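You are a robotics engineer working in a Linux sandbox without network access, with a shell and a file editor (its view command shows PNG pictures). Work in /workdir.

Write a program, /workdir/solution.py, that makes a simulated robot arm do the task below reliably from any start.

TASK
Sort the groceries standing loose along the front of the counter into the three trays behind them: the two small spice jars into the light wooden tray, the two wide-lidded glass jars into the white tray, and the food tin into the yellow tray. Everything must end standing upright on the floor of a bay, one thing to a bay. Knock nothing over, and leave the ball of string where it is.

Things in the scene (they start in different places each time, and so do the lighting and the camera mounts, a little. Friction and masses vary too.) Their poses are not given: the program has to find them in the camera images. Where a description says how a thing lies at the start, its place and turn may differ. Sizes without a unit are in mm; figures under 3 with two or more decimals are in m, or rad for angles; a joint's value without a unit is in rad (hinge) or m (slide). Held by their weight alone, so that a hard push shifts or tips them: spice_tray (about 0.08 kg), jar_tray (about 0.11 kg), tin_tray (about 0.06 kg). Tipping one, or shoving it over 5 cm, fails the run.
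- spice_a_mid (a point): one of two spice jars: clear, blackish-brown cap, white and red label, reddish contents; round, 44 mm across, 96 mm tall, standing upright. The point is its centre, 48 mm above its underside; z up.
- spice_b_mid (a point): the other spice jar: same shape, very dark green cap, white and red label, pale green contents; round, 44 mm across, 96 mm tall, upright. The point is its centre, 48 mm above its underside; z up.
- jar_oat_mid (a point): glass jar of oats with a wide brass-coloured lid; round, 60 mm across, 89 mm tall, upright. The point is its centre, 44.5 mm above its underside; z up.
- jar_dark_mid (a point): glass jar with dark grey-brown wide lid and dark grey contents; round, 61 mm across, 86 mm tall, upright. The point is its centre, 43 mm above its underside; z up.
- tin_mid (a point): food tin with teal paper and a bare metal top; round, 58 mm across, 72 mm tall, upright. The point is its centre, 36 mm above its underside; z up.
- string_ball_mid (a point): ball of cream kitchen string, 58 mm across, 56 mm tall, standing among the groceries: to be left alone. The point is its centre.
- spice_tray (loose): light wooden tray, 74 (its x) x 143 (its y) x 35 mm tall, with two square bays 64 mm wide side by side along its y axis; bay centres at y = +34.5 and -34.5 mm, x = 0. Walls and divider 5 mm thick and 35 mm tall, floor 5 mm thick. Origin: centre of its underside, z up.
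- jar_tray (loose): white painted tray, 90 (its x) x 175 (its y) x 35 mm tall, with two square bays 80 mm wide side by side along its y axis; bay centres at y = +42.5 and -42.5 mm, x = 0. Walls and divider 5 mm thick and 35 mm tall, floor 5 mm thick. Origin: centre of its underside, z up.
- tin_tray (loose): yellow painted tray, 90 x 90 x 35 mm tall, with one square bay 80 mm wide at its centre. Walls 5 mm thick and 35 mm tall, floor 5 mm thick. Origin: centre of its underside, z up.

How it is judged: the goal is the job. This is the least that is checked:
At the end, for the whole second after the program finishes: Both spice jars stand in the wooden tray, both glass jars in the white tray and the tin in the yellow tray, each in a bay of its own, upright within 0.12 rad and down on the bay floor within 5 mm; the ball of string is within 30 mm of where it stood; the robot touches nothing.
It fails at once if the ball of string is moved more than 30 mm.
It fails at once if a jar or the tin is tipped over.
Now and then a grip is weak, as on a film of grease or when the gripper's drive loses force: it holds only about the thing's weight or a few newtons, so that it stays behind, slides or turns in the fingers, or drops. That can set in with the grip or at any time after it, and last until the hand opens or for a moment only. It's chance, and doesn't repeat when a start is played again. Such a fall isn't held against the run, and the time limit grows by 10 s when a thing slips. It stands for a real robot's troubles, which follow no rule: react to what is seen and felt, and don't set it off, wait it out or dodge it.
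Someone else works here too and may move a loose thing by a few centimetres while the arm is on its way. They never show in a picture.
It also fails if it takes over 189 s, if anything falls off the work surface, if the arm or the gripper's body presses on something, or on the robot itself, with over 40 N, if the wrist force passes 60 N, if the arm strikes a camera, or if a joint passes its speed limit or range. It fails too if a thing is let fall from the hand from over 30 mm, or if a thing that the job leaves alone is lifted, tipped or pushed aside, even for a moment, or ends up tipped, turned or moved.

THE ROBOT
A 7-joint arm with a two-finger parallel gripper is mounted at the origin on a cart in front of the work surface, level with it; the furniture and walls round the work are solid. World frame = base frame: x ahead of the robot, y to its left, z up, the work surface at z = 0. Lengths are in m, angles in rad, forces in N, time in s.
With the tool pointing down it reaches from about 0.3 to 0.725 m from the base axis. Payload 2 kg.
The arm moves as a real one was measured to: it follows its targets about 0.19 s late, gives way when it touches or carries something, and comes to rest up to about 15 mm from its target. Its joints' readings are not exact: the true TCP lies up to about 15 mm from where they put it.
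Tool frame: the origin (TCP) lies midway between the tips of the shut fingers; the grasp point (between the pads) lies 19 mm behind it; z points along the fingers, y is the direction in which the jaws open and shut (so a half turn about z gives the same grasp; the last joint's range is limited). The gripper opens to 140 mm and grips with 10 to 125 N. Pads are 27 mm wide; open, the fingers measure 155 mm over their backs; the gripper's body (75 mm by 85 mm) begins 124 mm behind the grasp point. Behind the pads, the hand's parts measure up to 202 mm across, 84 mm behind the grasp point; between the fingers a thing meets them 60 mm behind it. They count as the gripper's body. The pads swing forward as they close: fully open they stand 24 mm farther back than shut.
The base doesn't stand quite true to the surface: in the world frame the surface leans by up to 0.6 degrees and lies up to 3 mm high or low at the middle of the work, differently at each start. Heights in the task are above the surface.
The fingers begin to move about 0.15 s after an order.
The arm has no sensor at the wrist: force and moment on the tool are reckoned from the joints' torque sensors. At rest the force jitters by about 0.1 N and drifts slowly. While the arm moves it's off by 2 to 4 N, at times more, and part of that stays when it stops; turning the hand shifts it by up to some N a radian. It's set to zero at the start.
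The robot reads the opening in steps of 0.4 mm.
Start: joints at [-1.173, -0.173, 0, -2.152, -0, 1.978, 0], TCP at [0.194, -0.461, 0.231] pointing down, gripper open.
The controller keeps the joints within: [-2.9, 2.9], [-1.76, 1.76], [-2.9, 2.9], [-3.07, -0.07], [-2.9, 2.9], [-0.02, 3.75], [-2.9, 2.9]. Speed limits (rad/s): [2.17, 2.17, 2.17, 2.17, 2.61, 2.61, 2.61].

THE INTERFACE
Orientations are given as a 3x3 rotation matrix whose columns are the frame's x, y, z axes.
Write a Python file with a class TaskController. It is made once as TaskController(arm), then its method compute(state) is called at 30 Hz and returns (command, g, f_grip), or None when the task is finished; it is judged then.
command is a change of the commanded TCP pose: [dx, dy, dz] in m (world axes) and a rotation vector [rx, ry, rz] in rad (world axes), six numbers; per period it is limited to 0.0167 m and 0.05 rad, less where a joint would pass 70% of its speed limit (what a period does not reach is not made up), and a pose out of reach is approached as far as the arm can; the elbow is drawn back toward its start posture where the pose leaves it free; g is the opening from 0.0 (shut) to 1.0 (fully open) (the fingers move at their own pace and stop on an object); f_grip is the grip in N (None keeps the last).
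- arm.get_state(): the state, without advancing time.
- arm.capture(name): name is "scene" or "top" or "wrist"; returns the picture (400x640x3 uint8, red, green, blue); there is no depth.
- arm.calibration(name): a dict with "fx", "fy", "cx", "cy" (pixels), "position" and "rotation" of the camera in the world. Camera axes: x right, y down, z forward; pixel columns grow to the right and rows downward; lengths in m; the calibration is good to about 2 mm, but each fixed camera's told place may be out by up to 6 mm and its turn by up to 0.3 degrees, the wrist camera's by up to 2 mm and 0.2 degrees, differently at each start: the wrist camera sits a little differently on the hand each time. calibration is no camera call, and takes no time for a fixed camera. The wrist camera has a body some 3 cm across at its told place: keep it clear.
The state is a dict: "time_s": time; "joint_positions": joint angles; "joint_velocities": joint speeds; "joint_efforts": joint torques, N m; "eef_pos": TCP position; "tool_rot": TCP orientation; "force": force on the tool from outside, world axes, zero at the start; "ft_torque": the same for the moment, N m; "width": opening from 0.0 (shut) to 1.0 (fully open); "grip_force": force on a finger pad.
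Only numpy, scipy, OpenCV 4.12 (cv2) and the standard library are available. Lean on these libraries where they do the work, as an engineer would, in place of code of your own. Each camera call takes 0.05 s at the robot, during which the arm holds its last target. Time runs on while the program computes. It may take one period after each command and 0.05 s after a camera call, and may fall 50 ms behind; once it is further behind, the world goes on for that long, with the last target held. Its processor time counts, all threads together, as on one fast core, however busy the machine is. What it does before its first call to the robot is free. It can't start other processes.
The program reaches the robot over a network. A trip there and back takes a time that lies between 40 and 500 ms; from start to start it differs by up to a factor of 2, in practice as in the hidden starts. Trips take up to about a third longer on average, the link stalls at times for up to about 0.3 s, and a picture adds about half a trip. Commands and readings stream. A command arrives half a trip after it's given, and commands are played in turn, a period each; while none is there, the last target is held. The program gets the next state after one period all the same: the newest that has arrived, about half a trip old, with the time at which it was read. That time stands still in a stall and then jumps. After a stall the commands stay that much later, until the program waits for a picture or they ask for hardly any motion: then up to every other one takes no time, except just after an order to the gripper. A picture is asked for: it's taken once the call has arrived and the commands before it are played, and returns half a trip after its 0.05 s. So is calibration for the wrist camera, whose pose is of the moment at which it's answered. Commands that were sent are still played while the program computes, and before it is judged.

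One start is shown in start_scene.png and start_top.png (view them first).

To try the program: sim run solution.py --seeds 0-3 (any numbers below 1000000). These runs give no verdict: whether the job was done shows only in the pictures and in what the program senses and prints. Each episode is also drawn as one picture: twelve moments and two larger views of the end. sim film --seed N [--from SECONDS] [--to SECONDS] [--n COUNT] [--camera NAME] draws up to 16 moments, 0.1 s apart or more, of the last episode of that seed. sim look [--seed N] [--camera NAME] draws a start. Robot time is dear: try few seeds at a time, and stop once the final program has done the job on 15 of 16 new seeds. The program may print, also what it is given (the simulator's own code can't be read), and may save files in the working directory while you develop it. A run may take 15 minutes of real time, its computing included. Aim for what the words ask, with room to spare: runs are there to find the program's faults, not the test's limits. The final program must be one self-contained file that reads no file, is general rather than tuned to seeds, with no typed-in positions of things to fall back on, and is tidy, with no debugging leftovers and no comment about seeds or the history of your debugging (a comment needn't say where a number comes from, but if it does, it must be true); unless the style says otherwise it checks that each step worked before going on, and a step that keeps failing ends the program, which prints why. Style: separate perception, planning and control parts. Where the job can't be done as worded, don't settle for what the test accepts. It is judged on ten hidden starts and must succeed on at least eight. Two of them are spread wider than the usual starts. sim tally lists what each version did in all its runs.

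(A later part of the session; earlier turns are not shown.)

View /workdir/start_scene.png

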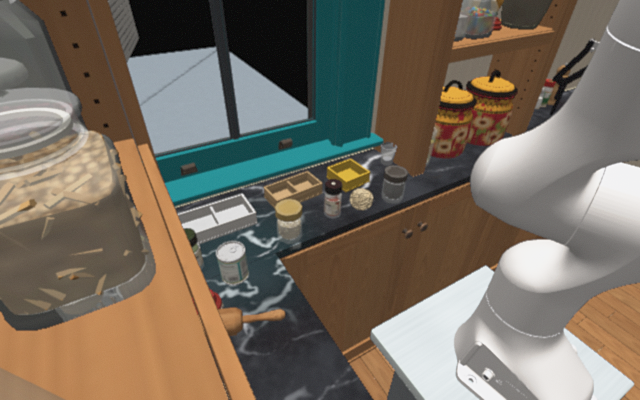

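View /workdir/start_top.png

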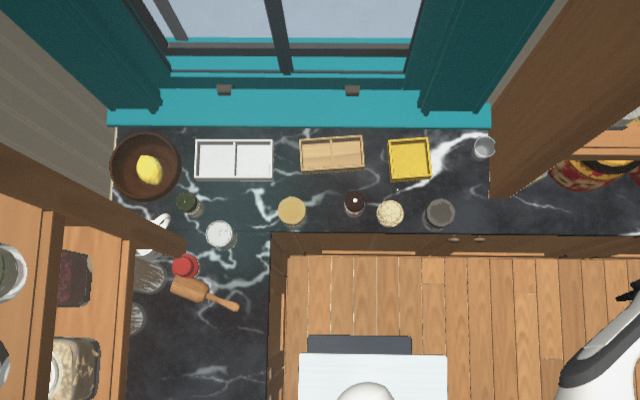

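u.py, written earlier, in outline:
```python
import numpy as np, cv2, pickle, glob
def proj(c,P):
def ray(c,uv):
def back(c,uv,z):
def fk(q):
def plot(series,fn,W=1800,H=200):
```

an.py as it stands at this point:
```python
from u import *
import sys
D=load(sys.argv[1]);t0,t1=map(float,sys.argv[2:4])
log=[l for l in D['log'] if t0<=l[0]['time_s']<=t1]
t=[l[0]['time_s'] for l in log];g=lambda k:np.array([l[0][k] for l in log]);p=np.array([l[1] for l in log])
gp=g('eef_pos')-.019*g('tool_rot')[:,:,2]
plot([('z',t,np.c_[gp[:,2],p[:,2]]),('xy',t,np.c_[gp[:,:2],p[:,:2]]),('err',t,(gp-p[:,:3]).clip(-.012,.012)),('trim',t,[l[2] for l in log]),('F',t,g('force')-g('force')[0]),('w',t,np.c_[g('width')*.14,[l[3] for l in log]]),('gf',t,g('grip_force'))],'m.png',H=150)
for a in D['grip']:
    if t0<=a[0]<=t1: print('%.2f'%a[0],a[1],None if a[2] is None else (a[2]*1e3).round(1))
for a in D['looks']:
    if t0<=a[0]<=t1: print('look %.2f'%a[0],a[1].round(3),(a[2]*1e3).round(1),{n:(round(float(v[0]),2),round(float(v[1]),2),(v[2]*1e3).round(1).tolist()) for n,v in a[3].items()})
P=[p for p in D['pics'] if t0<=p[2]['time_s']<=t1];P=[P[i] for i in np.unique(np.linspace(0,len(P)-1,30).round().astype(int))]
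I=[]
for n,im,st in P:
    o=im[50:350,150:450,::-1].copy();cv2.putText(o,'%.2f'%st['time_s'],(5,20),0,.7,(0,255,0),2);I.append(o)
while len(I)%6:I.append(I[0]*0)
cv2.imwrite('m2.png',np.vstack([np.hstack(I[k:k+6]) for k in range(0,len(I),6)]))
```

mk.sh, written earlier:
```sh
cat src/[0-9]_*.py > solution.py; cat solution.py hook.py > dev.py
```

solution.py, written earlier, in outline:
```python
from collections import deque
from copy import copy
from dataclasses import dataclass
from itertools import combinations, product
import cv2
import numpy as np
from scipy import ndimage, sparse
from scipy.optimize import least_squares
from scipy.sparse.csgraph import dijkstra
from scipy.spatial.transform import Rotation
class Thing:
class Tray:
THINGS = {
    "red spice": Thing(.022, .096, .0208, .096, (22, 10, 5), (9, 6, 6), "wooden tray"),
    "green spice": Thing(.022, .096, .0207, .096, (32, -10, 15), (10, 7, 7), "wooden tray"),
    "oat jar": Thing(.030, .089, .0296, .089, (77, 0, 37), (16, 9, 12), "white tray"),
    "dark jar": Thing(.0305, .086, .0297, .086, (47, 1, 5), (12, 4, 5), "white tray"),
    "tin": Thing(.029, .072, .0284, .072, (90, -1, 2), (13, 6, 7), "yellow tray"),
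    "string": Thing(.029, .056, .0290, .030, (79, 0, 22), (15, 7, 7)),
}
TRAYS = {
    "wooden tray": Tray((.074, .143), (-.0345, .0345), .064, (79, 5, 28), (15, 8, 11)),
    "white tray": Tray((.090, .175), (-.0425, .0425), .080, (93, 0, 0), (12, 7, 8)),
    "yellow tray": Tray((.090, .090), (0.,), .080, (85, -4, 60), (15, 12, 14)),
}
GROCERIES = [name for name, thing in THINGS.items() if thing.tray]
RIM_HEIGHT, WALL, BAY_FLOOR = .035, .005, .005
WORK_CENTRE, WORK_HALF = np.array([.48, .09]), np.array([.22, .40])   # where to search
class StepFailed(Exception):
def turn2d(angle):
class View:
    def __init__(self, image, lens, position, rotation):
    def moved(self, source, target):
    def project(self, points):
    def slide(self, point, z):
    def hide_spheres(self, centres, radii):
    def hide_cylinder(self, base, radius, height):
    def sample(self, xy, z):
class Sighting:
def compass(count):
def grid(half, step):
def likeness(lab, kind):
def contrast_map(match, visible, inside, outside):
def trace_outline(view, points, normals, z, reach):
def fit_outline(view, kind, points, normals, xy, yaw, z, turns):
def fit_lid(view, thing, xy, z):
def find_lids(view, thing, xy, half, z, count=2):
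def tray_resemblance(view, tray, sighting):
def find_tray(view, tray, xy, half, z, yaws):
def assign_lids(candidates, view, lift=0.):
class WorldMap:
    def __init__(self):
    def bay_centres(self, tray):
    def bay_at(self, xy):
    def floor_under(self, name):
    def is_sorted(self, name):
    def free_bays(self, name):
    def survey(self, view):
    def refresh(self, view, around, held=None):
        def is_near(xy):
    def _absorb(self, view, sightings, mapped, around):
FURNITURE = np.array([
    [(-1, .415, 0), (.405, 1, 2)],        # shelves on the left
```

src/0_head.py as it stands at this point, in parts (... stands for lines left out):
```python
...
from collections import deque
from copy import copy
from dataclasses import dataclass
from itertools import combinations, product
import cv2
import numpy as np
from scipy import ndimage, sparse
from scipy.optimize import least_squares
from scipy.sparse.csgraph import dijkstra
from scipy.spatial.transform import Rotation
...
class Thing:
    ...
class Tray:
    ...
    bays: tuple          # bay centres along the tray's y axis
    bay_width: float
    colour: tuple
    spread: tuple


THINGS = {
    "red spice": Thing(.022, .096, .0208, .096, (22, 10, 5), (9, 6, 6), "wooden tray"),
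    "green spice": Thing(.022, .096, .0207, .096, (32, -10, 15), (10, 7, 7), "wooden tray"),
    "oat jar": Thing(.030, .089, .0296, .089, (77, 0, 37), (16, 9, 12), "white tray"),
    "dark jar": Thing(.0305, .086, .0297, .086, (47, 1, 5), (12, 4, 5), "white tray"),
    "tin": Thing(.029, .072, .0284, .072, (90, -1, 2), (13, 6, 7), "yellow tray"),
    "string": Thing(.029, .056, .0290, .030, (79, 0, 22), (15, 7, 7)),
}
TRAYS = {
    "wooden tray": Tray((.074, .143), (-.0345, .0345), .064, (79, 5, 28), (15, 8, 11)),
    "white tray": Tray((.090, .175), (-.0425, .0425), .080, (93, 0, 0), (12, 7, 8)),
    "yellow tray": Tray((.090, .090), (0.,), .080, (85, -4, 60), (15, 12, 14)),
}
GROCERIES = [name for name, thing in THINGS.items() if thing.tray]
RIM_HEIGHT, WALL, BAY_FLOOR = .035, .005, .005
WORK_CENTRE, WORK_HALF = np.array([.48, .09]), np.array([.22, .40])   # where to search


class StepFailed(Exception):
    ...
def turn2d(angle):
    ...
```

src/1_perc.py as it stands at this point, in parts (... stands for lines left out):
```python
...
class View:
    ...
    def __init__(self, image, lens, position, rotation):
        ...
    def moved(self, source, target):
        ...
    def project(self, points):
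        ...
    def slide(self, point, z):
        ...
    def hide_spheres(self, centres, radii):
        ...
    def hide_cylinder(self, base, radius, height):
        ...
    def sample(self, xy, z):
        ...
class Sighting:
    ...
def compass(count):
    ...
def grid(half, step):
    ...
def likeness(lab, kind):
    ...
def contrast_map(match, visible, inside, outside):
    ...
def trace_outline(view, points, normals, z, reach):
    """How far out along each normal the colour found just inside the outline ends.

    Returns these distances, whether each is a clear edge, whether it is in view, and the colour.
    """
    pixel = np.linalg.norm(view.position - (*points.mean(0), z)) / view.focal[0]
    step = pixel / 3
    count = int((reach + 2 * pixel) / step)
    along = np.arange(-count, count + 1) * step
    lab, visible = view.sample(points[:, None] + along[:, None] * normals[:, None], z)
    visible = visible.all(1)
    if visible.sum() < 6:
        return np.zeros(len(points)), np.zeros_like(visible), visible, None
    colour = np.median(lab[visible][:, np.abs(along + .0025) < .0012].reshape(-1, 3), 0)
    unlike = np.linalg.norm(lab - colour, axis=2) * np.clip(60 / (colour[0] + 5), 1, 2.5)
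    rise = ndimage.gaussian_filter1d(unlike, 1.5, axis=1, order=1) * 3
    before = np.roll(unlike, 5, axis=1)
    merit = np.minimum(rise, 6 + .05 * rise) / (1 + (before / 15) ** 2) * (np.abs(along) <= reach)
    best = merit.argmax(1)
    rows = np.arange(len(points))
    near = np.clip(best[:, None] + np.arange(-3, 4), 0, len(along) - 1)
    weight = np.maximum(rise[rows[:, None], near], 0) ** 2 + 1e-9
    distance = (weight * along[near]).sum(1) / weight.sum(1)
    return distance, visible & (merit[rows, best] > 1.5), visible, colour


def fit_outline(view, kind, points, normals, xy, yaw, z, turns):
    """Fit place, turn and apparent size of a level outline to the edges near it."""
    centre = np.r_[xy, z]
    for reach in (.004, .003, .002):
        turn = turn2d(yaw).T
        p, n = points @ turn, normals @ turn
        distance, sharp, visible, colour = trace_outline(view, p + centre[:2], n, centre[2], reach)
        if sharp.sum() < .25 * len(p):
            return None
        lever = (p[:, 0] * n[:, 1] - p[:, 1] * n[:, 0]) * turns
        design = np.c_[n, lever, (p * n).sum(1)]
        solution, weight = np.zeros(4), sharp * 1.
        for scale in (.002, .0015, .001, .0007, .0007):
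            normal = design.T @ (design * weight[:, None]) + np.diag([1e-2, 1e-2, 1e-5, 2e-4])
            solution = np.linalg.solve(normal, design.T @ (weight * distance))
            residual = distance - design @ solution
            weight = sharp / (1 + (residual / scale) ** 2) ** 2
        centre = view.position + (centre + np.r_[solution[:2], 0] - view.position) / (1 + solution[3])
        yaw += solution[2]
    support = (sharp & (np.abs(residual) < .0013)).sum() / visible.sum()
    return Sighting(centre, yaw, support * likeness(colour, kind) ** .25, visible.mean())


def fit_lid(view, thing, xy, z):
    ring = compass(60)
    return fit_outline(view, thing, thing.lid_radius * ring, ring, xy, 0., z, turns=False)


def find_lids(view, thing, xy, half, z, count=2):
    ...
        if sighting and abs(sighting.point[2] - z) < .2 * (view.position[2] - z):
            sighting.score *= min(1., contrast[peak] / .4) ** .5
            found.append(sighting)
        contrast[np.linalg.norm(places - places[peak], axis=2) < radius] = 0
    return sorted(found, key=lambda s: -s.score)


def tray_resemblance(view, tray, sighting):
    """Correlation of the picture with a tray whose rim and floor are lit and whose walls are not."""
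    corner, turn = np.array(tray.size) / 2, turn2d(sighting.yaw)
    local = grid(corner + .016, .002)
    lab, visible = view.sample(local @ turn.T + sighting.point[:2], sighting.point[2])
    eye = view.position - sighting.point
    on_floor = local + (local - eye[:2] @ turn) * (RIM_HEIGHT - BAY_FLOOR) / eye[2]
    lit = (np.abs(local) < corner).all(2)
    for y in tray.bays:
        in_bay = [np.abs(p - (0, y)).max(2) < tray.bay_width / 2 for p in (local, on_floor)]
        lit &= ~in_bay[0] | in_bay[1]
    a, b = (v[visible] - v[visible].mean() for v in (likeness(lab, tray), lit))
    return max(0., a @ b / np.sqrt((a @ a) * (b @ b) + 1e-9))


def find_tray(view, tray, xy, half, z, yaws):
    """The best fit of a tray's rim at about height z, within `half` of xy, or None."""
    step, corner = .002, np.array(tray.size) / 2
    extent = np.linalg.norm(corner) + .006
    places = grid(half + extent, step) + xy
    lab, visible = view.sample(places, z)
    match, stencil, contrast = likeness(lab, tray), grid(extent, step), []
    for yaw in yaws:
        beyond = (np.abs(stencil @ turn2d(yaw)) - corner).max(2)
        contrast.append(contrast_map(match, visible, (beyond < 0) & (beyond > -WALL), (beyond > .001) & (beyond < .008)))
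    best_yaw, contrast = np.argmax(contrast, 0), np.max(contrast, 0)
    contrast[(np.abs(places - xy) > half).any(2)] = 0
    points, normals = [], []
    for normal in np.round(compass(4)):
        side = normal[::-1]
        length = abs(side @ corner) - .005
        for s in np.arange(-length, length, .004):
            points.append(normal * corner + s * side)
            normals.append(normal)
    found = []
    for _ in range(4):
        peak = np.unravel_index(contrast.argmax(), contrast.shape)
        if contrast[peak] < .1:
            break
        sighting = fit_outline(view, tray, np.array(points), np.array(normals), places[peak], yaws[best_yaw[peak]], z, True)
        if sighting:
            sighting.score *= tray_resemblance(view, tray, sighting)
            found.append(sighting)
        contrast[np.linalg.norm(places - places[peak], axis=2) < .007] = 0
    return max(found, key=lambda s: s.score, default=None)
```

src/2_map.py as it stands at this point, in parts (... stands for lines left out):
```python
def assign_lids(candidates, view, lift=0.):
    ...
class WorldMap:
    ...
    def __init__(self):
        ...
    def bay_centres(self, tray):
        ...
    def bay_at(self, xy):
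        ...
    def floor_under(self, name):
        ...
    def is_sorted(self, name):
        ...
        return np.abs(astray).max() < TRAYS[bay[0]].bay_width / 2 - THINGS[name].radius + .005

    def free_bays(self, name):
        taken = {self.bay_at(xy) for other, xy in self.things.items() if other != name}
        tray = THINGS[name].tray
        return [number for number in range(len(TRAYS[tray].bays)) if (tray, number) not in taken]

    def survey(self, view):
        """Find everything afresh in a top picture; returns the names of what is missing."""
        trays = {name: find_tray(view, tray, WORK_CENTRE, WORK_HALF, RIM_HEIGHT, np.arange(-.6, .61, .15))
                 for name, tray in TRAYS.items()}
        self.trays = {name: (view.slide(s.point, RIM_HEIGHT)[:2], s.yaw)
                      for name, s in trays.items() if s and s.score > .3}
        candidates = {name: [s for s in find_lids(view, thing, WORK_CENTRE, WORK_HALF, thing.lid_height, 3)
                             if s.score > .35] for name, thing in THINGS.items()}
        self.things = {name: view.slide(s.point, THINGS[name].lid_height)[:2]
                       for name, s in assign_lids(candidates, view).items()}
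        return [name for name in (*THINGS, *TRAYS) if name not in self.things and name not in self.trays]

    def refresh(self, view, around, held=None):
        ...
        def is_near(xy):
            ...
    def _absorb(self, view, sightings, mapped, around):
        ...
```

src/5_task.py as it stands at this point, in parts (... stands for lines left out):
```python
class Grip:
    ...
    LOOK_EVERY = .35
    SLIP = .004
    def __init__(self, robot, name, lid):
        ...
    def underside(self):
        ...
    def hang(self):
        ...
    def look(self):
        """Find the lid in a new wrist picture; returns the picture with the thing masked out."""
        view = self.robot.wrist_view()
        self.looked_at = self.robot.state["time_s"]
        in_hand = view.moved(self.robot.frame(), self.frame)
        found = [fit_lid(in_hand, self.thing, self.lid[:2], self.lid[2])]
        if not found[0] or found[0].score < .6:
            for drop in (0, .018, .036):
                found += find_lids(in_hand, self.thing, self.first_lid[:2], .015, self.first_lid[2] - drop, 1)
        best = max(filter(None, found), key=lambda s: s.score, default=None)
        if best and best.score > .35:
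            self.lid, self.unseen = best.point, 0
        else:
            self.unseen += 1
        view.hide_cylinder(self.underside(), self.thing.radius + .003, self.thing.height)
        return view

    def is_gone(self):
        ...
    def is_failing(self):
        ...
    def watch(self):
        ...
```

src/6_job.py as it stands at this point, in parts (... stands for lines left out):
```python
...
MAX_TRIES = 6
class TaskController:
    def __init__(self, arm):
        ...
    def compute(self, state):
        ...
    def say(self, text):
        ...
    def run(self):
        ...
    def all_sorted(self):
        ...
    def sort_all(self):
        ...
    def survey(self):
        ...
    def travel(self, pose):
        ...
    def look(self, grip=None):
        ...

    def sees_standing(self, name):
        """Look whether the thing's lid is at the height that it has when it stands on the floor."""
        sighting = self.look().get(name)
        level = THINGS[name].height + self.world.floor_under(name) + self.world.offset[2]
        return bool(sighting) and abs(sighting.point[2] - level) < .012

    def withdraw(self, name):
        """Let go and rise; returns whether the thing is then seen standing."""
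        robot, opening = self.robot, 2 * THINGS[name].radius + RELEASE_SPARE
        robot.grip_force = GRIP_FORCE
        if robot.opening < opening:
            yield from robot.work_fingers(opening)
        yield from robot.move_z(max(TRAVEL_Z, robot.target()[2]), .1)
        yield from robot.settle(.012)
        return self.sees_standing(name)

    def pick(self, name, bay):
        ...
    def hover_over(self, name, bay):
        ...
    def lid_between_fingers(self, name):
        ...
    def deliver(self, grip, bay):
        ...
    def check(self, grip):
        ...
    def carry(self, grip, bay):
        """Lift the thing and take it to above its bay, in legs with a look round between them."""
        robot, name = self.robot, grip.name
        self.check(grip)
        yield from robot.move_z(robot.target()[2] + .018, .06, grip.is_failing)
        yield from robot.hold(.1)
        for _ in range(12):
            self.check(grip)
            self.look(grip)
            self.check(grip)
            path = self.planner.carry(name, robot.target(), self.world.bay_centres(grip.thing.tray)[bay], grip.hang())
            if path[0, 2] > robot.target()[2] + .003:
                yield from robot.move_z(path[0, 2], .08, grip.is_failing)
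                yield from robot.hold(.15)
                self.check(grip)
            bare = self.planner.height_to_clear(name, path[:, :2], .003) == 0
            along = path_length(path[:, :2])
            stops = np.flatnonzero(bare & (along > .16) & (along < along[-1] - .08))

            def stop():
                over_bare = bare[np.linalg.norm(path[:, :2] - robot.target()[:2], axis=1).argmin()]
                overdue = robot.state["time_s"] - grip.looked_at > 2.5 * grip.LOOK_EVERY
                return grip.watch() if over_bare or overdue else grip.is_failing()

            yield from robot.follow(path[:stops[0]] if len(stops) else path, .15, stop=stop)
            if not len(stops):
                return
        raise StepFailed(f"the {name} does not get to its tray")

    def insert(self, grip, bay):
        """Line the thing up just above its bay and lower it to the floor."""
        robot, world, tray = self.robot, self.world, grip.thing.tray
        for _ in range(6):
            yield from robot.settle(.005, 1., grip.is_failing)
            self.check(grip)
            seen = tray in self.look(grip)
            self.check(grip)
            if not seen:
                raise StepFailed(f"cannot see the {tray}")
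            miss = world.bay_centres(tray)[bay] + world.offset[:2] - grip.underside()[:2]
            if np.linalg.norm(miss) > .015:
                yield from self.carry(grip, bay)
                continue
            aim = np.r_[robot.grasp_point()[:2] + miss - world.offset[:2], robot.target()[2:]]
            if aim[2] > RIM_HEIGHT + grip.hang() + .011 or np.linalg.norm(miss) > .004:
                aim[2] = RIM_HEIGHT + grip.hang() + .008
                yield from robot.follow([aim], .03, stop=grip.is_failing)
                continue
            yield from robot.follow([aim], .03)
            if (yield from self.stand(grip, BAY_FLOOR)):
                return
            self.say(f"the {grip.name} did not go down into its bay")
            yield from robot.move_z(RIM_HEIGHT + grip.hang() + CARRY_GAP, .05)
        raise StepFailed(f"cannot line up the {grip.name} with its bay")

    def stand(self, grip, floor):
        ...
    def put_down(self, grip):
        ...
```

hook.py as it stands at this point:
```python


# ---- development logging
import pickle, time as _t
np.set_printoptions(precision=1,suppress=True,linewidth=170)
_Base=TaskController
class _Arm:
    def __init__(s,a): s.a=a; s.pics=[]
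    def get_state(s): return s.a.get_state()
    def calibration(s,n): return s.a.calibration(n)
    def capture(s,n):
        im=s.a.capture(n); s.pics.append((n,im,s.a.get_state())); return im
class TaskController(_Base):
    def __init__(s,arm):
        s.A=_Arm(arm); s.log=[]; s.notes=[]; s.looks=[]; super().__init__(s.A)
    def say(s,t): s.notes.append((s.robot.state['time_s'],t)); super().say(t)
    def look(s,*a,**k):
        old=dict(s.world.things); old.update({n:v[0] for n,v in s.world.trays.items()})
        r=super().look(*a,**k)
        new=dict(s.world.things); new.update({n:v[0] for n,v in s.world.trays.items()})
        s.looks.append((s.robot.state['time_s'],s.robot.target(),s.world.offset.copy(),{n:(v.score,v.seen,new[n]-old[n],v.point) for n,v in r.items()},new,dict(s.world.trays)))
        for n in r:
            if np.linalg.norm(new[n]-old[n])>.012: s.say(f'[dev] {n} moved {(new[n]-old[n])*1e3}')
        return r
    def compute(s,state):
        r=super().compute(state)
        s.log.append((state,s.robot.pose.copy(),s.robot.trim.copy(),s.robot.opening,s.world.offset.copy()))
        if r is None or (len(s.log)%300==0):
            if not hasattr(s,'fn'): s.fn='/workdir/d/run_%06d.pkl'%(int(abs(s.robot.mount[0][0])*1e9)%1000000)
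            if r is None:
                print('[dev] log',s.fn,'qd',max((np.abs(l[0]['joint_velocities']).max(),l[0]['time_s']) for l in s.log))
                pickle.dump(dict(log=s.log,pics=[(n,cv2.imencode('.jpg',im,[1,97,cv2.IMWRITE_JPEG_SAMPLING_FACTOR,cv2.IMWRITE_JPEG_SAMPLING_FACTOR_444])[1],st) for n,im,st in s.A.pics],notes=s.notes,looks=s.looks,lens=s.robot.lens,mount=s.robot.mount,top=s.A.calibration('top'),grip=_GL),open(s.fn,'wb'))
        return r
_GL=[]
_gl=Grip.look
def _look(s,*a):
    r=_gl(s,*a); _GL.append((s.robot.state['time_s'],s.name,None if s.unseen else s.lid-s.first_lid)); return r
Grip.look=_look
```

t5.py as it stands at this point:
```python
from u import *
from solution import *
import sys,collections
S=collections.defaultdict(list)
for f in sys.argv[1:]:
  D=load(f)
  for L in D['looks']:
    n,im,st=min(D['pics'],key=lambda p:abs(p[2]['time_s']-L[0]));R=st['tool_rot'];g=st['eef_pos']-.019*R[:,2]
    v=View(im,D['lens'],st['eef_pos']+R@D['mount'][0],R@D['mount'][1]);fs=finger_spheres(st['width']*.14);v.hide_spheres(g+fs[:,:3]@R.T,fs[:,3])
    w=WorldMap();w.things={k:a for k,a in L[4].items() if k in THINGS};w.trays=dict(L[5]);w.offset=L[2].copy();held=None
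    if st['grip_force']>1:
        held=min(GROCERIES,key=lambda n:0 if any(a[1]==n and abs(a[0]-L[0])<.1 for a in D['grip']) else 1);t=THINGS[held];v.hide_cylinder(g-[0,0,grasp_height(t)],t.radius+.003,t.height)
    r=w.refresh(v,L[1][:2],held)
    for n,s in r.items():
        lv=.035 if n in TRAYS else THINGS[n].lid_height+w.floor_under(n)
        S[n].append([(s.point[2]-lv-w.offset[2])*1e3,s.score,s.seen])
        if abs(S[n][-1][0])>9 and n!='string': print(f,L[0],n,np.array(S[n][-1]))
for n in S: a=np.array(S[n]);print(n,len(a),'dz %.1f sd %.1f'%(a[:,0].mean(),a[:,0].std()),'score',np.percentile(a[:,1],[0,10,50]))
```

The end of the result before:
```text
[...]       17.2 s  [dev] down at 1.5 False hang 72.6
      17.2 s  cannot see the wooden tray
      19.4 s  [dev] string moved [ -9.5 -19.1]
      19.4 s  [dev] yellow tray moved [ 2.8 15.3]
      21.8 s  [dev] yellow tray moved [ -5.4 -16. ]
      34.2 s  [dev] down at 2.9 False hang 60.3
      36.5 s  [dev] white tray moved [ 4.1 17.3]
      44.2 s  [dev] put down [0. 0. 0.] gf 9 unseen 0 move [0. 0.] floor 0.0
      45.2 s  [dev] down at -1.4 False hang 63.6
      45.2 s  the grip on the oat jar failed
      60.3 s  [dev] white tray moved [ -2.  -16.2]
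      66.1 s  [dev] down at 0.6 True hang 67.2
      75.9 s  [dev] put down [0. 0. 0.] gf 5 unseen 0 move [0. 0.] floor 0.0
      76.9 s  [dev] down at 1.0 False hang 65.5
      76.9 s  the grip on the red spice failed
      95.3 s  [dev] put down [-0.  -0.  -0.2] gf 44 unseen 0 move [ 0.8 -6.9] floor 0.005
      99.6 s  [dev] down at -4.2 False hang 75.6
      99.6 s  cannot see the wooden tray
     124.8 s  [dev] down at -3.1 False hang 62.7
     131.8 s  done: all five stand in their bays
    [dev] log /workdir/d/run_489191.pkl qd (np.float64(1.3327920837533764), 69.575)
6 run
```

```bash
cd /workdir; cat > t6.py <<'E'
from u import *
import solution
from solution import *
import sys
out=[]
for a in sys.argv[1:]:
    f,tt,n=a.split(',');tt=float(tt);n=[k for k in TRAYS if k.startswith(n)][0];D=load(f'd/run_{f}.pkl');L=min(D['looks'],key=lambda l:abs(l[0]-tt))
    k,im,st=min(D['pics'],key=lambda p:abs(p[2]['time_s']-tt));R=st['tool_rot'];g=st['eef_pos']-.019*R[:,2];off=L[2]
    if k=='top': v=View(im,D['top'],D['top']['position'],D['top']['rotation']);off=0*off
    else:
      v=View(im,D['lens'],st['eef_pos']+R@D['mount'][0],R@D['mount'][1]);fs=finger_spheres(st['width']*.14);v.hide_spheres(g+fs[:,:3]@R.T,fs[:,3]);held=None
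      if st['grip_force']>1:
        held=min(D['grip'],key=lambda a:abs(a[0]-tt))[1];t=THINGS[held];v.hide_cylinder(g-[0,0,grasp_height(t)],t.radius+.003,t.height)
      for m,s in L[3].items():
        if m in GROCERIES: v.hide_cylinder(s[3],THINGS[m].radius+.002,-THINGS[m].height)
    xy,yaw=L[5][n];s=find_tray(v,TRAYS[n],xy+off[:2],.06,.035+off[2],yaw+np.arange(-.24,.25,.12))
    print(a,off,s,s and tray_resemblance(v,TRAYS[n],s))
    o=im[...,::-1].copy();o[v.clear==0,0]=100
    if s:
        P=(np.array([[1,1],[1,-1],[-1,-1],[-1,1]])*TRAYS[n].size/2)@turn2d(s.yaw).T
        cv2.polylines(o,[(v.project(np.c_[P,0*P[:,0]]+s.point)*16).round().astype('i4')],True,(0,0,255),1,8,4)
        lab,vis=v.sample((P*.95+s.point[:2])[None],s.point[2]);print(lab[vis])
    out.append(o)
while len(out)%3: out.append(out[0]*0)
cv2.imwrite('m.png',np.vstack([np.hstack(out[k:k+3]) for k in range(0,len(out),3)]))
E
python3 an.py d/run_490326.pkl 57 77 | cut -c1-250; python3 t6.py 489827,75.8,wh 492031,47.8,wo 492031,90.1,wo 492031,103.7,wh 490569,21.1,wh 490569,101.3,wo 489191,13.5,wo 489191,19.4,ye 489191,36.5,wh
```

View /workdir/m.png

View /workdir/m2.png

```text
58.94 tin [-0.  -0.   0.1]
60.02 tin [ 0. -0. -0.]
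60.55 tin [-0. -0. -0.]
61.07 tin [  3.8   0.3 -13.7]
63.42 tin [-0.2 -0.2  0.1]
72.65 tin [-0.  -0.   0.1]
73.73 tin [  4.3   0.6 -15.3]
76.33 tin [  4.7   1.1 -17.2]
look 58.94 [ 0.456 -0.035  0.074  0.524  0.   ] [ 2.5 -9.1  5.6] {'dark jar': (0.56, 0.77, [0.5, 0.7]), 'string': (0.58, 1.0, [-7.8, -16.1])}
look 65.75 [0.485 0.055 0.155 0.524 0.   ] [ -2.1 -17.6   5.7] {'tin': (0.95, 1.0, [-0.2, -1.0]), 'string': (0.78, 0.6, [15.0, 16.6]), 'white tray': (0.92, 0.43, [0.0, 4.4])}
look 66.58 [0.481 0.046 0.155 0.524 0.   ] [ -1.  -17.9   5.4] {'tin': (0.95, 1.0, [-1.0, -1.0]), 'string': (0.9, 0.53, [0.3, -1.1]), 'wooden tray': (0.48, 0.72, [7.3, 7.2]), 'white tray': (0.9, 0.53, [-0.8, -1.3])}
look 72.65 [0.48  0.044 0.073 0.524 0.   ] [ -1.6 -13.1   7.7] {'string': (0.76, 0.82, [-1.9, 4.6]), 'wooden tray': (0.64, 0.55, [0.1, 1.8])}
489827,75.8,wh [ 0.0095 -0.0011  0.0072] Sighting(point=array([0.5983, 0.2781, 0.0434]), yaw=np.float64(-0.020567865717968217), score=np.float64(0.8042468245852976), seen=np.float64(0.33064516129032256)) 0.8400958390193486
[[98.6277  0.7256  0.2559]
 [97.773   1.9187 -1.2899]]
492031,47.8,wo [ 0.0091 -0.0024  0.0021] Sighting(point=array([0.6069, 0.2963, 0.0371]), yaw=np.float64(0.07123117572647783), score=np.float64(0.4291612938029494), seen=np.float64(0.71)) 0.5948870660592273
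[[95.4312 -3.0082 21.8657]
 [95.2106 -5.1521 23.6853]
 [94.5474 -2.6007 24.4342]]
492031,90.1,wo [ 0.011  -0.0061  0.0016] Sighting(point=array([0.6079, 0.3143, 0.037 ]), yaw=np.float64(0.06685771188399275), score=np.float64(0.2077753032561562), seen=np.float64(0.52)) 0.4733514673948702
[[30.7837 -1.2031 -3.7729]
 [97.0776 -4.3527 13.0214]
 [97.6623 -2.9349 10.0566]]
492031,103.7,wh [ 0. -0. -0.] Sighting(point=array([ 0.5559, -0.0854,  0.0496]), yaw=np.float64(-0.029596537894870944), score=np.float64(0.3195223297928126), seen=np.float64(1.0)) 0.4647535667929844
[[77.3901 -5.4839  8.5392]
 [85.5342 -4.3629  7.9913]
 [87.9792 -5.886  12.1843]
 [88.9283 -4.517   8.9426]]
490569,21.1,wh [-0.0047 -0.0038  0.0012] Sighting(point=array([0.5772, 0.1012, 0.0369]), yaw=np.float64(0.1041604074248729), score=np.float64(0.6397328397984733), seen=np.float64(0.28225806451612906)) 0.6407394029675123
[[94.7403 -0.4463 -0.1611]]
490569,101.3,wo [-0.0083 -0.0095 -0.002 ] Sighting(point=array([ 0.5991, -0.1083,  0.0375]), yaw=np.float64(0.07234419193335227), score=np.float64(0.3507468385551505), seen=np.float64(0.77)) 0.5823308559288725
[[97.2079 -4.2524 17.4634]
 [95.9006 -3.7145 18.1321]
 [95.644  -4.3378 19.4795]]
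489191,13.5,wo [ 0.0182 -0.0072 -0.0028] Sighting(point=array([0.5897, 0.2877, 0.0346]), yaw=np.float64(-0.07927685779559035), score=np.float64(0.3970934863133163), seen=np.float64(0.69)) 0.5720880951348553
[[97.9926 -5.6782 21.1962]
 [95.555  -5.2182 23.9033]]
489191,19.4,ye [ 0.0178 -0.0088 -0.0009] Sighting(point=array([0.5734, 0.1315, 0.0353]), yaw=np.float64(0.015494691435605265), score=np.float64(0.7212274086845539), seen=np.float64(0.375)) 0.8478520024748651
[[ 65.0211  -0.4119  -2.9982]
 [ 96.9794 -18.4413  64.8983]
 [ 30.5339  -4.2124  -9.7016]]
489191,36.5,wh [ 0.0168 -0.0087  0.0004] Sighting(point=array([ 0.576 , -0.0706,  0.0354]), yaw=np.float64(-0.06021872404989039), score=np.float64(0.6977172377109928), seen=np.float64(0.3548387096774194)) 0.7950174940080997
[[31.3692  1.3262 -2.2086]]
```

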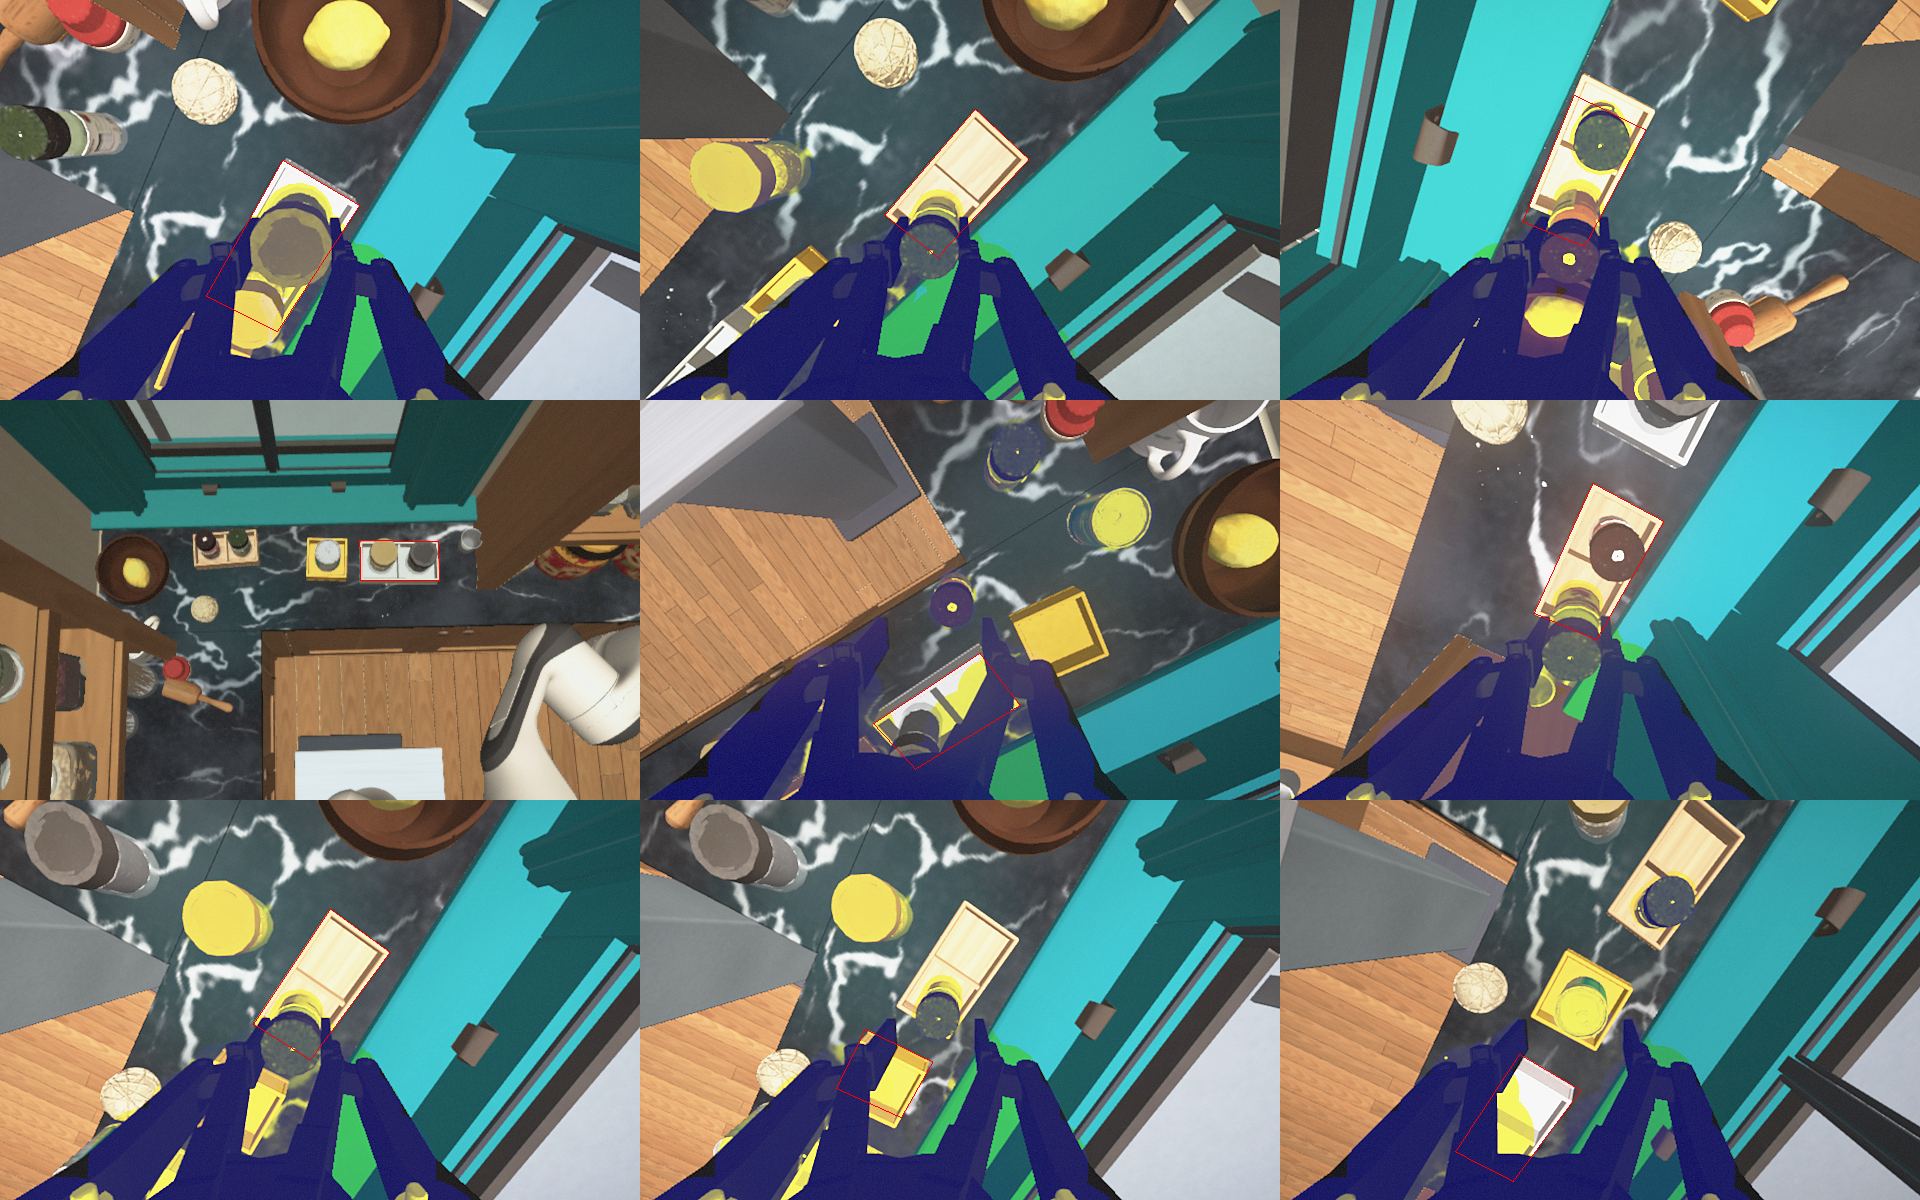

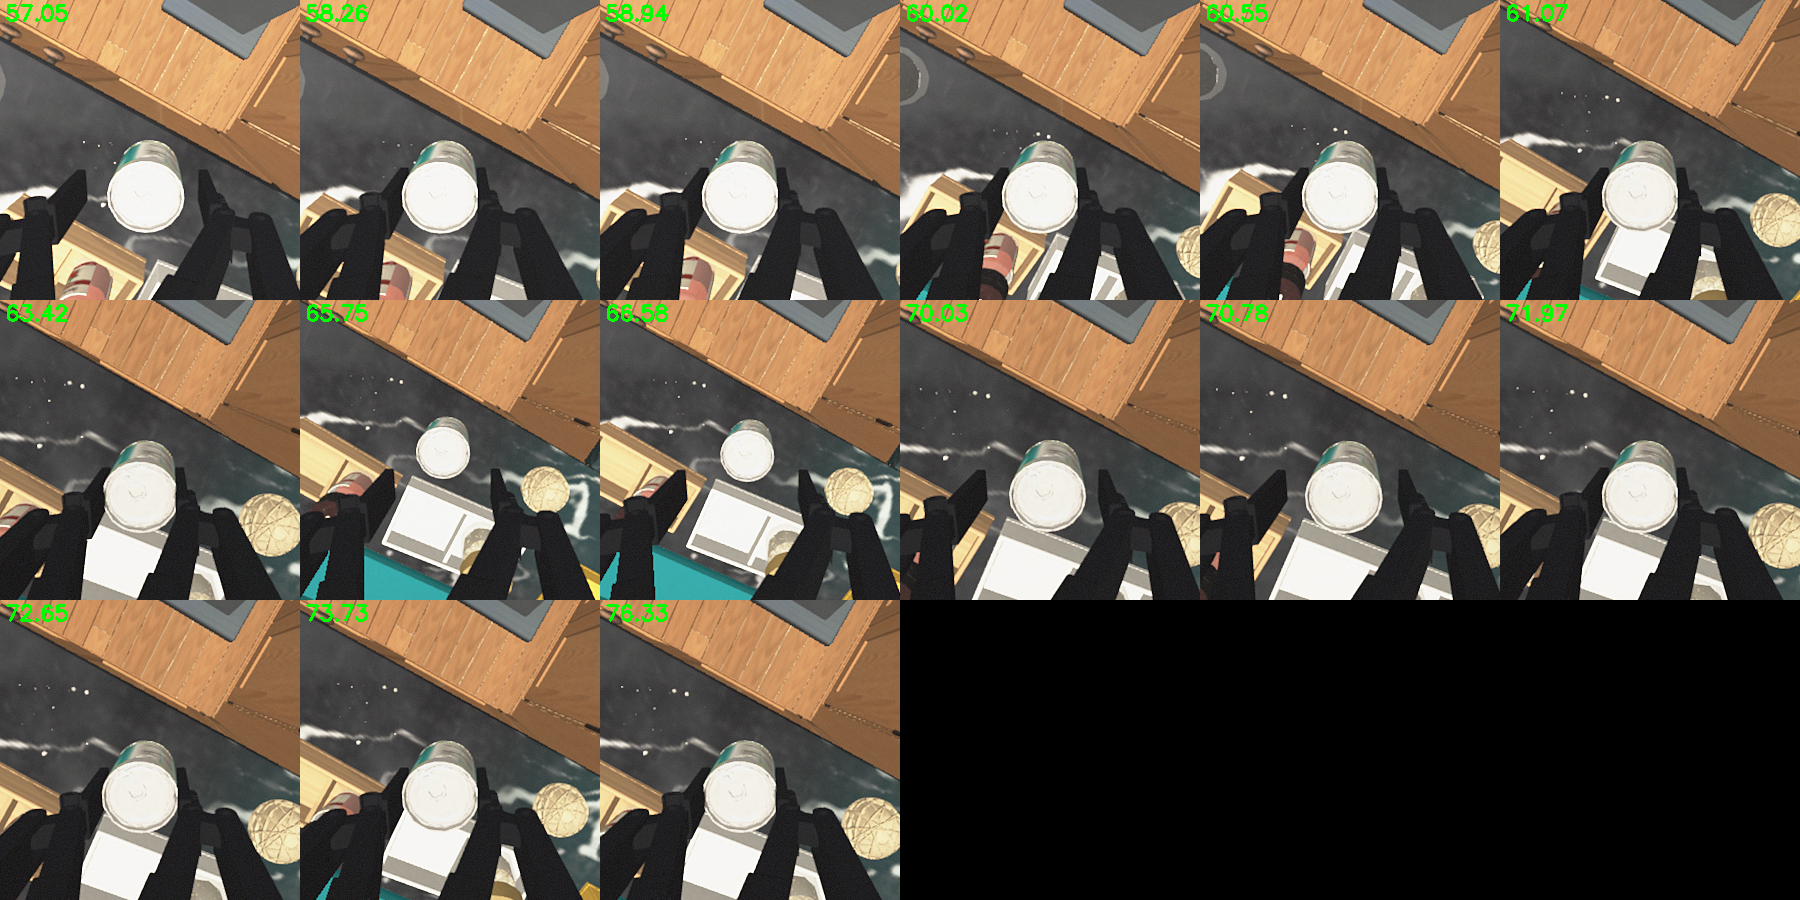

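```bash
cd /workdir; python3 - <<'E'
s=open('src/0_head.py').read()
s=s.replace("(79, 5, 28), (15, 8, 11)","(88, 2, 24), (30, 9, 11)").replace("(93, 0, 0), (12, 7, 8)","(95, -1, 1), (30, 7, 8)").replace("(85, -4, 60), (15, 12, 14)","(88, -7, 60), (30, 14, 16)")
s=s.replace("(22, 10, 5), (9, 6, 6)","(26, 9, 5), (12, 5.5, 6)").replace("(32, -10, 15), (10, 7, 7)","(34, -10, 15), (12, 7, 7)").replace("(47, 1, 5), (12, 4, 5)","(50, 1, 5), (13, 4, 5)")
open('src/0_head.py','w').write(s)
s=open('src/1_perc.py').read()
s=s.replace("    rise = ndimage.gauss","    unlike = ndimage.grey_opening(unlike, (1, 7))    # drops thin lines, such as the tin's seam\n    rise = ndimage.gauss")
s=s.replace("def fit_outline(view, kind, points, normals, xy, yaw, z, turns):","def fit_outline(view, kind, points, normals, xy, yaw, z, turns, reaches=(.004, .003, .002)):").replace("for reach in (.004, .003, .002):","for reach in reaches:")
s=s.replace("if sharp.sum() < .25 * len(p):","if sharp.sum() < .15 * len(p):")
s=s.replace("""    support = (sharp & (np.abs(residual) < .0013)).sum() / visible.sum()
    return Sighting(centre, yaw, support * likeness(colour, kind) ** .25, visible.mean())""","""    fits = sharp & (np.abs(residual) < .0013)
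    if np.linalg.eigvalsh(n[fits].T @ n[fits])[0] < 4:    # nothing pins it down in one direction
        return None
    return Sighting(centre, yaw, fits.sum() / visible.sum() * likeness(colour, kind) ** .25, visible.mean())""")
s=s.replace("def fit_lid(view, thing, xy, z):","def fit_lid(view, thing, xy, z, **options):").replace("xy, 0., z, turns=False)","xy, 0., z, turns=False, **options)")
s=s.replace('''def tray_resemblance''','''def lit_likeness(lab, tray):
    """Likeness that favours a tray's rim and floor over its shaded walls, however bright the light."""
    match = likeness(lab, tray) * (lab[..., 0] / 100) ** 3
    return match / max(np.percentile(match, 99.7), .15)


def tray_resemblance''').replace("(likeness(lab, tray), lit)","(lit_likeness(lab, tray), lit)").replace("match, stencil, contrast = likeness(lab, tray),","match, stencil, contrast = lit_likeness(lab, tray),")
open('src/1_perc.py','w').write(s)

s=open('src/2_map.py').read()
a=s.index("    def survey(")
s=s[:a]+'''    def _lid(self, name):
        return np.r_[self.things[name], THINGS[name].lid_height + self.floor_under(name)]

    def survey(self, view):
        """Find everything afresh in a top picture; returns the names of what is missing."""
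        candidates = {name: [s for s in find_lids(view, thing, WORK_CENTRE, WORK_HALF, thing.lid_height, 3)
                             if s.score > .35] for name, thing in THINGS.items()}
        self.things, self.trays = {}, {}
        for name, sighting in assign_lids(candidates, view).items():
            lid = view.slide(sighting.point, THINGS[name].lid_height)
            view.hide_cylinder(lid, THINGS[name].radius, -lid[2])
            self.things[name] = lid[:2]
        for name, tray in TRAYS.items():
            found = find_tray(view, tray, WORK_CENTRE, WORK_HALF, RIM_HEIGHT, np.arange(-.6, .61, .15))
            if found and found.score > .3:
                self.trays[name] = view.slide(found.point, RIM_HEIGHT)[:2], found.yaw
        return [name for name in (*THINGS, *TRAYS) if name not in self.things and name not in self.trays]

    def refresh(self, view, around, focus, held=None):
        """Update what stands near a place from a wrist picture; returns the sightings by name.

        `focus` names what the hand is about to work on: that is accepted when partly hidden.
        """
        def is_near(xy):
            return np.linalg.norm(xy - around) < .22

        def is_good(name, sighting):
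            least_score, least_seen = (.45, .2) if name == focus else (.6, .6)
            return sighting and sighting.score > least_score and sighting.seen > least_seen

        shift, lift = self.offset[:2], self.offset[2]
        mapped = {name: self._lid(name) for name, xy in self.things.items() if name != held and is_near(xy)}
        sightings = assign_lids({name: [s for s in find_lids(view, THINGS[name], lid[:2] + shift, .06, lid[2] + lift)
                                        if is_good(name, s)] for name, lid in mapped.items()}, view, lift)
        for name in set(mapped) & set(GROCERIES):
            lid = sightings[name].point if name in sightings else mapped[name] + self.offset
            view.hide_cylinder(lid, THINGS[name].radius + .001, -THINGS[name].height)
        for name, (xy, yaw) in self.trays.items():
            if is_near(xy):
                found = find_tray(view, TRAYS[name], xy + shift, .06, RIM_HEIGHT + lift, yaw + np.arange(-.24, .25, .12))
                if is_good(name, found):
                    sightings[name], mapped[name] = found, np.r_[xy, RIM_HEIGHT]
        self._absorb(view, sightings, mapped, around, focus)
        return sightings

    def _absorb(self, view, sightings, mapped, around, focus):
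        """Put what the sightings agree on into the offset, and what has moved into the map."""
        errors, weights = [self.offset], [.05]
        for name, sighting in sightings.items():
            error = sighting.point - mapped[name]
            if name != "string" and np.abs(error - self.offset).max() < .025:
                errors.append(error)
                weights.append(sighting.seen / (1 + (np.linalg.norm(mapped[name][:2] - around) / .08) ** 2))
        errors = np.array(errors)
        agree = np.linalg.norm(errors - np.median(errors, 0), axis=1) < .012
        if agree.any():
            self.offset = np.average(errors[agree], 0, np.array(weights)[agree])
        for name, sighting in sightings.items():
            level = mapped[name][2] + self.offset[2]
            z = (level + sighting.point[2]) / 2 if name == focus else level
            xy = view.slide(sighting.point, z)[:2] - self.offset[:2]
            if name == focus or np.linalg.norm(xy - mapped[name][:2]) > .01:
                if name in TRAYS:
                    self.trays[name] = xy, sighting.yaw
                else:
                    self.things[name] = xy


'''
open('src/2_map.py','w').write(s)

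s=open('src/5_task.py').read()
s=s.replace("""        found = [fit_lid(in_hand, self.thing, self.lid[:2], self.lid[2])]
        if not found[0] or found[0].score < .6:
""","""        found = [fit_lid(in_hand, self.thing, self.lid[:2], self.lid[2], reaches=(.001,))]
        if not found[0] or found[0].score < .55 or np.linalg.norm(found[0].point - self.lid) > .002:
            found.append(fit_lid(in_hand, self.thing, self.lid[:2], self.lid[2]))
""")
open('src/5_task.py','w').write(s)
s=open('src/6_job.py').read()
a=s.index("    def look(");b=s.index("    def withdraw")
s=s[:a]+'''    def look(self, focus, grip=None):
        """Update the map round the hand; returns the sighting of `focus`, or None."""
        view = grip.look() if grip else self.robot.wrist_view()
        self.robot.hide_fingers(view)
        return self.world.refresh(view, self.robot.target()[:2], focus, grip and grip.name).get(focus)

    def sees_standing(self, name):
        """Look whether the thing's lid is at the height that it has when it stands on the floor."""
        sighting = self.look(name)
        level = THINGS[name].height + self.world.floor_under(name) + self.world.offset[2]
        return bool(sighting) and abs(sighting.point[2] - level) < .012

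'''+s[b:]
s=s.replace("seen = tray in self.look(grip)","seen = self.look(tray, grip) or self.look(tray, grip)").replace("self.look(grip)","self.look(None, grip)")
open('src/6_job.py','w').write(s)

s=open('hook.py').read()
a=s.index("    def look(s");b=s.index("    def compute")
s=s[:a]+s[b:]
s=s.replace("super().__init__(s.A)","""super().__init__(s.A)
        orig=s.world.refresh
        def refresh(view,around,focus,held=None):
            w=s.world; pre=(dict(w.things),dict(w.trays),w.offset.copy(),around,focus,held)
            old=dict(w.things); old.update({n:v[0] for n,v in w.trays.items()})
            r=orig(view,around,focus,held)
            new=dict(w.things); new.update({n:v[0] for n,v in w.trays.items()})
            s.looks.append((s.robot.state['time_s'],s.robot.target(),w.offset.copy(),{n:(v.score,v.seen,new[n]-old[n],v.point) for n,v in r.items()},new,dict(w.trays),pre))
            for n in r:
                if np.linalg.norm(new[n]-old[n])>.01: s.say(f'[dev] {n} moved {(new[n]-old[n])*1e3}')
            return r
        s.world.refresh=refresh""")
open('hook.py','w').write(s)
E
sh mk.sh
cat > t7.py <<'E'
# replay: focus trays / lids and in-hand checks on logged pictures
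from u import *
from solution import *
import sys,collections
from multiprocessing import Pool
def one(f):
  S=collections.defaultdict(list);msg=[]
  D=load(f)
  def view(tt):
    n,im,st=min(D['pics'],key=lambda p:abs(p[2]['time_s']-tt));R=st['tool_rot']
    return View(im,D['lens'],st['eef_pos']+R@D['mount'][0],R@D['mount'][1]),st,R,st['eef_pos']-.019*R[:,2]
  for n,im,st in D['pics']:
    if n=='top':
        w=WorldMap();m=w.survey(View(im,D['top'],D['top']['position'],D['top']['rotation']))
        if m: msg.append((f,st['time_s'],'survey misses',m))
  for L in D['looks']:
    v,st,R,g=view(L[0]);fs=finger_spheres(st['width']*.14);v.hide_spheres(g+fs[:,:3]@R.T,fs[:,3])
    w=WorldMap();w.things={k:a for k,a in L[4].items() if k in THINGS};w.trays=dict(L[5]);w.offset=L[2].copy();held=None
    if st['grip_force']>1:
        held=min(D['grip'],key=lambda a:abs(a[0]-L[0]))[1];t=THINGS[held];v.hide_cylinder(g-[0,0,grasp_height(t)],t.radius+.003,t.height)
        focus=t.tray if min(np.linalg.norm(b-L[1][:2]) for b in w.bay_centres(t.tray))<.02 else None
    else: focus=min(GROCERIES,key=lambda n:np.linalg.norm(w.things[n]-L[1][:2]))
    old=dict(w.things);old.update({n:a[0] for n,a in w.trays.items()})
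    r=w.refresh(v,L[1][:2],focus,held)
    new=dict(w.things);new.update({n:a[0] for n,a in w.trays.items()})
    if focus and focus not in r: msg.append((f,L[0],'no',focus))
    for n,s in r.items():
        lv=.035 if n in TRAYS else THINGS[n].lid_height+w.floor_under(n)
        if n==focus: S[n].append([(s.point[2]-lv-w.offset[2])*1e3,s.score,s.seen])
        if np.linalg.norm(new[n]-old[n])>(.004 if n==focus else .009): msg.append((f,L[0],n,n==focus,((new[n]-old[n])*1e3).round(),round(s.score,2),round(s.seen,2)))
  class Rb:
    def wrist_view(s): return s.v
    def frame(s): return s.g,s.R
    def width(s): return .05
  rb=Rb();G=None;last=-9
  for n,im,st in D['pics']:
    if n!='wrist': continue
    if st['grip_force']<3: G=None;continue
    rb.v,rb.state,rb.R,rb.g=view(st['time_s'])
    if G is None:
        nm=[a[1] for a in D['grip'] if a[0]>=st['time_s']][0];t=THINGS[nm]
        s=max(filter(None,find_lids(rb.v,t,rb.g[:2],.02,rb.g[2]+t.height-grasp_height(t))),key=lambda s:s.score);G=Grip(rb,nm,s.point);S['hold '+nm].append([(G.hang()-grasp_height(t))*1e3,s.score,1])
    else:
        G.look();d=np.linalg.norm(G.lid-G.first_lid)
        if d>.002 or G.unseen: msg.append((f,st['time_s'],'grip',nm,((G.lid-G.first_lid)*1e3).round(1),G.unseen,round(st['grip_force'])))
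  return S,msg
S=collections.defaultdict(list)
for s,m in Pool(4).map(one,sys.argv[1:]):
    for a in m: print(*a)
    for k in s: S[k]+=s[k]
for n in sorted(S): a=np.array(S[n]);print(n,len(a),'dz %.1f sd %.1f'%(a[:,0].mean(),a[:,0].std()),'score',np.percentile(a[:,1],[0,10,50]),'seen',a[:,2].min())
E
rm d/run_4217c466.pkl; OMP_NUM_THREADS=1 python3 t7.py d/run*.pkl; cat src/0_head.py src/1_perc.py > perc.py; python3 t1.py | head -38 | grep -A2 "^[a-z]" | cut -c1-30
```

```text
d/run_488157.pkl 71.2583 grip oat jar [ 0.3 -0.5 -2.3] 0 47
d/run_488157.pkl 73.7917 grip oat jar [ 0.2 -0.4 -2.3] 0 47
d/run_489191.pkl 53.475 tin False [ 9. -9.] 0.98 0.63
d/run_489191.pkl 76.9083 grip red spice [-0.9 -1.6  7. ] 0 5
d/run_490326.pkl 29.6583 grip oat jar [0.2 0.3 3.5] 0 6
d/run_490326.pkl 63.425 grip tin [  5.1   1.3 -18.3] 0 110
d/run_490326.pkl 73.7333 grip tin [ 0.6  0.2 -2.6] 0 46
d/run_490326.pkl 76.325 grip tin [  5.    1.1 -17.9] 0 110
d/run_490326.pkl 87.0333 grip tin [ 0.4  0.1 -2.2] 0 46
d/run_490326.pkl 89.625 grip tin [  4.9   1.1 -17.8] 0 110
d/run_490326.pkl 100.4833 grip tin [ 0.5  0.1 -2.2] 0 46
d/run_490326.pkl 103.075 grip tin [  5.    1.1 -18.2] 0 110
d/run_490326.pkl 103.2167 grip tin [  4.8   1.  -17.8] 0 110
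d/run_490326.pkl 104.875 grip tin [  4.8   1.  -17.8] 0 110
d/run_490326.pkl 115.9833 grip tin [ 0.6  0.1 -2.6] 0 46
d/run_490326.pkl 118.6083 grip tin [  4.9   1.2 -18. ] 0 110
d/run_490326.pkl 143.5083 grip tin [ 0.5  0.  -2.4] 0 46
d/run_490326.pkl 146.1 grip tin [  5.    1.2 -18.4] 0 110
d/run_490569.pkl 14.3083 string False [ -6. -11.] 0.64 1.0
d/run_490569.pkl 10.2417 grip dark jar [ 0.3 -0.7 -3.2] 0 45
d/run_490569.pkl 11.3083 grip dark jar [ 0.3 -0.7 -3.5] 0 45
d/run_490569.pkl 12.3667 grip dark jar [ 0.4 -0.5 -3.1] 0 45
d/run_490569.pkl 13.225 grip dark jar [ 0.3 -0.6 -3.5] 0 45
d/run_490569.pkl 14.3083 grip dark jar [ 0.4 -0.6 -3.3] 0 45
d/run_490569.pkl 16.6583 grip dark jar [ 0.2 -0.6 -3.2] 0 45
dark jar 18 dz -0.2 sd 0.6 score [0.7074 0.7571 0.8946] seen 1.0
green spice 14 dz -0.1 sd 0.7 score [0.7033 0.7982 0.8747] seen 0.9333333333333333
hold dark jar 9 dz 1.3 sd 1.7 score [0.5767 0.742  0.8913] seen 1.0
hold green spice 7 dz 1.6 sd 1.3 score [0.8061 0.8387 0.8808] seen 1.0
hold oat jar 10 dz 2.7 sd 2.1 score [0.8208 0.83   0.8923] seen 1.0
hold red spice 10 dz 2.2 sd 0.9 score [0.8635 0.893  0.9785] seen 1.0
hold tin 13 dz 3.4 sd 0.9 score [0.8623 0.9008 0.9374] seen 1.0
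oat jar 20 dz -0.2 sd 0.7 score [0.801  0.8399 0.9149] seen 1.0
red spice 22 dz 0.5 sd 4.0 score [0.7019 0.9137 0.9737] seen 1.0
tin 26 dz 0.5 sd 0.7 score [0.7697 0.9157 0.9499] seen 1.0
white tray 34 dz 0.9 sd 1.1 score [0.6987 0.8302 0.9474] seen 0.2903225806451613
wooden tray 33 dz 0.7 sd 1.1 score [0.6842 0.8038 0.9076] seen 0.34
yellow tray 14 dz 0.7 sd 1.0 score [0.9091 0.9112 0.943 ] seen 0.4875
red spice
  [ 0.5351  0.1103 -0.0201 18.
  [ 0.751   0.1874  0.0715 23.
--
green spice
  [ 0.6489  0.     -0.0392 29.
  [ 0.8319  0.1742  0.0049 33.
--
oat jar
  [ 0.839   0.2963 -0.0017 67.
  [ 0.9238  0.5476  0.0173 76.
--
dark jar
  [ 0.7469  0.2304 -0.0303 43.
  [ 0.9428  0.3579 -0.0061 47.
--
tin
  [ 0.6886  0.2004  0.002  81.
  [ 0.8068  0.2508  0.0366 87.
--
string
  [ 0.7604  0.0998  0.0304 71.
  [ 0.9116  0.3263  0.0612 78.
--
wooden tray
  [ 0.7933 -0.1043 -0.0093 69.
  [ 0.8897 -0.0314  0.013  81.
--
white tray
  [ 0.7167 -0.104  -0.0079 91.
  [ 0.9106 -0.0124  0.0108 94.
--
yellow tray
  [  0.7452  -0.1026  -0.011  
  [ 0.8753 -0.0134  0.0188 85.
```

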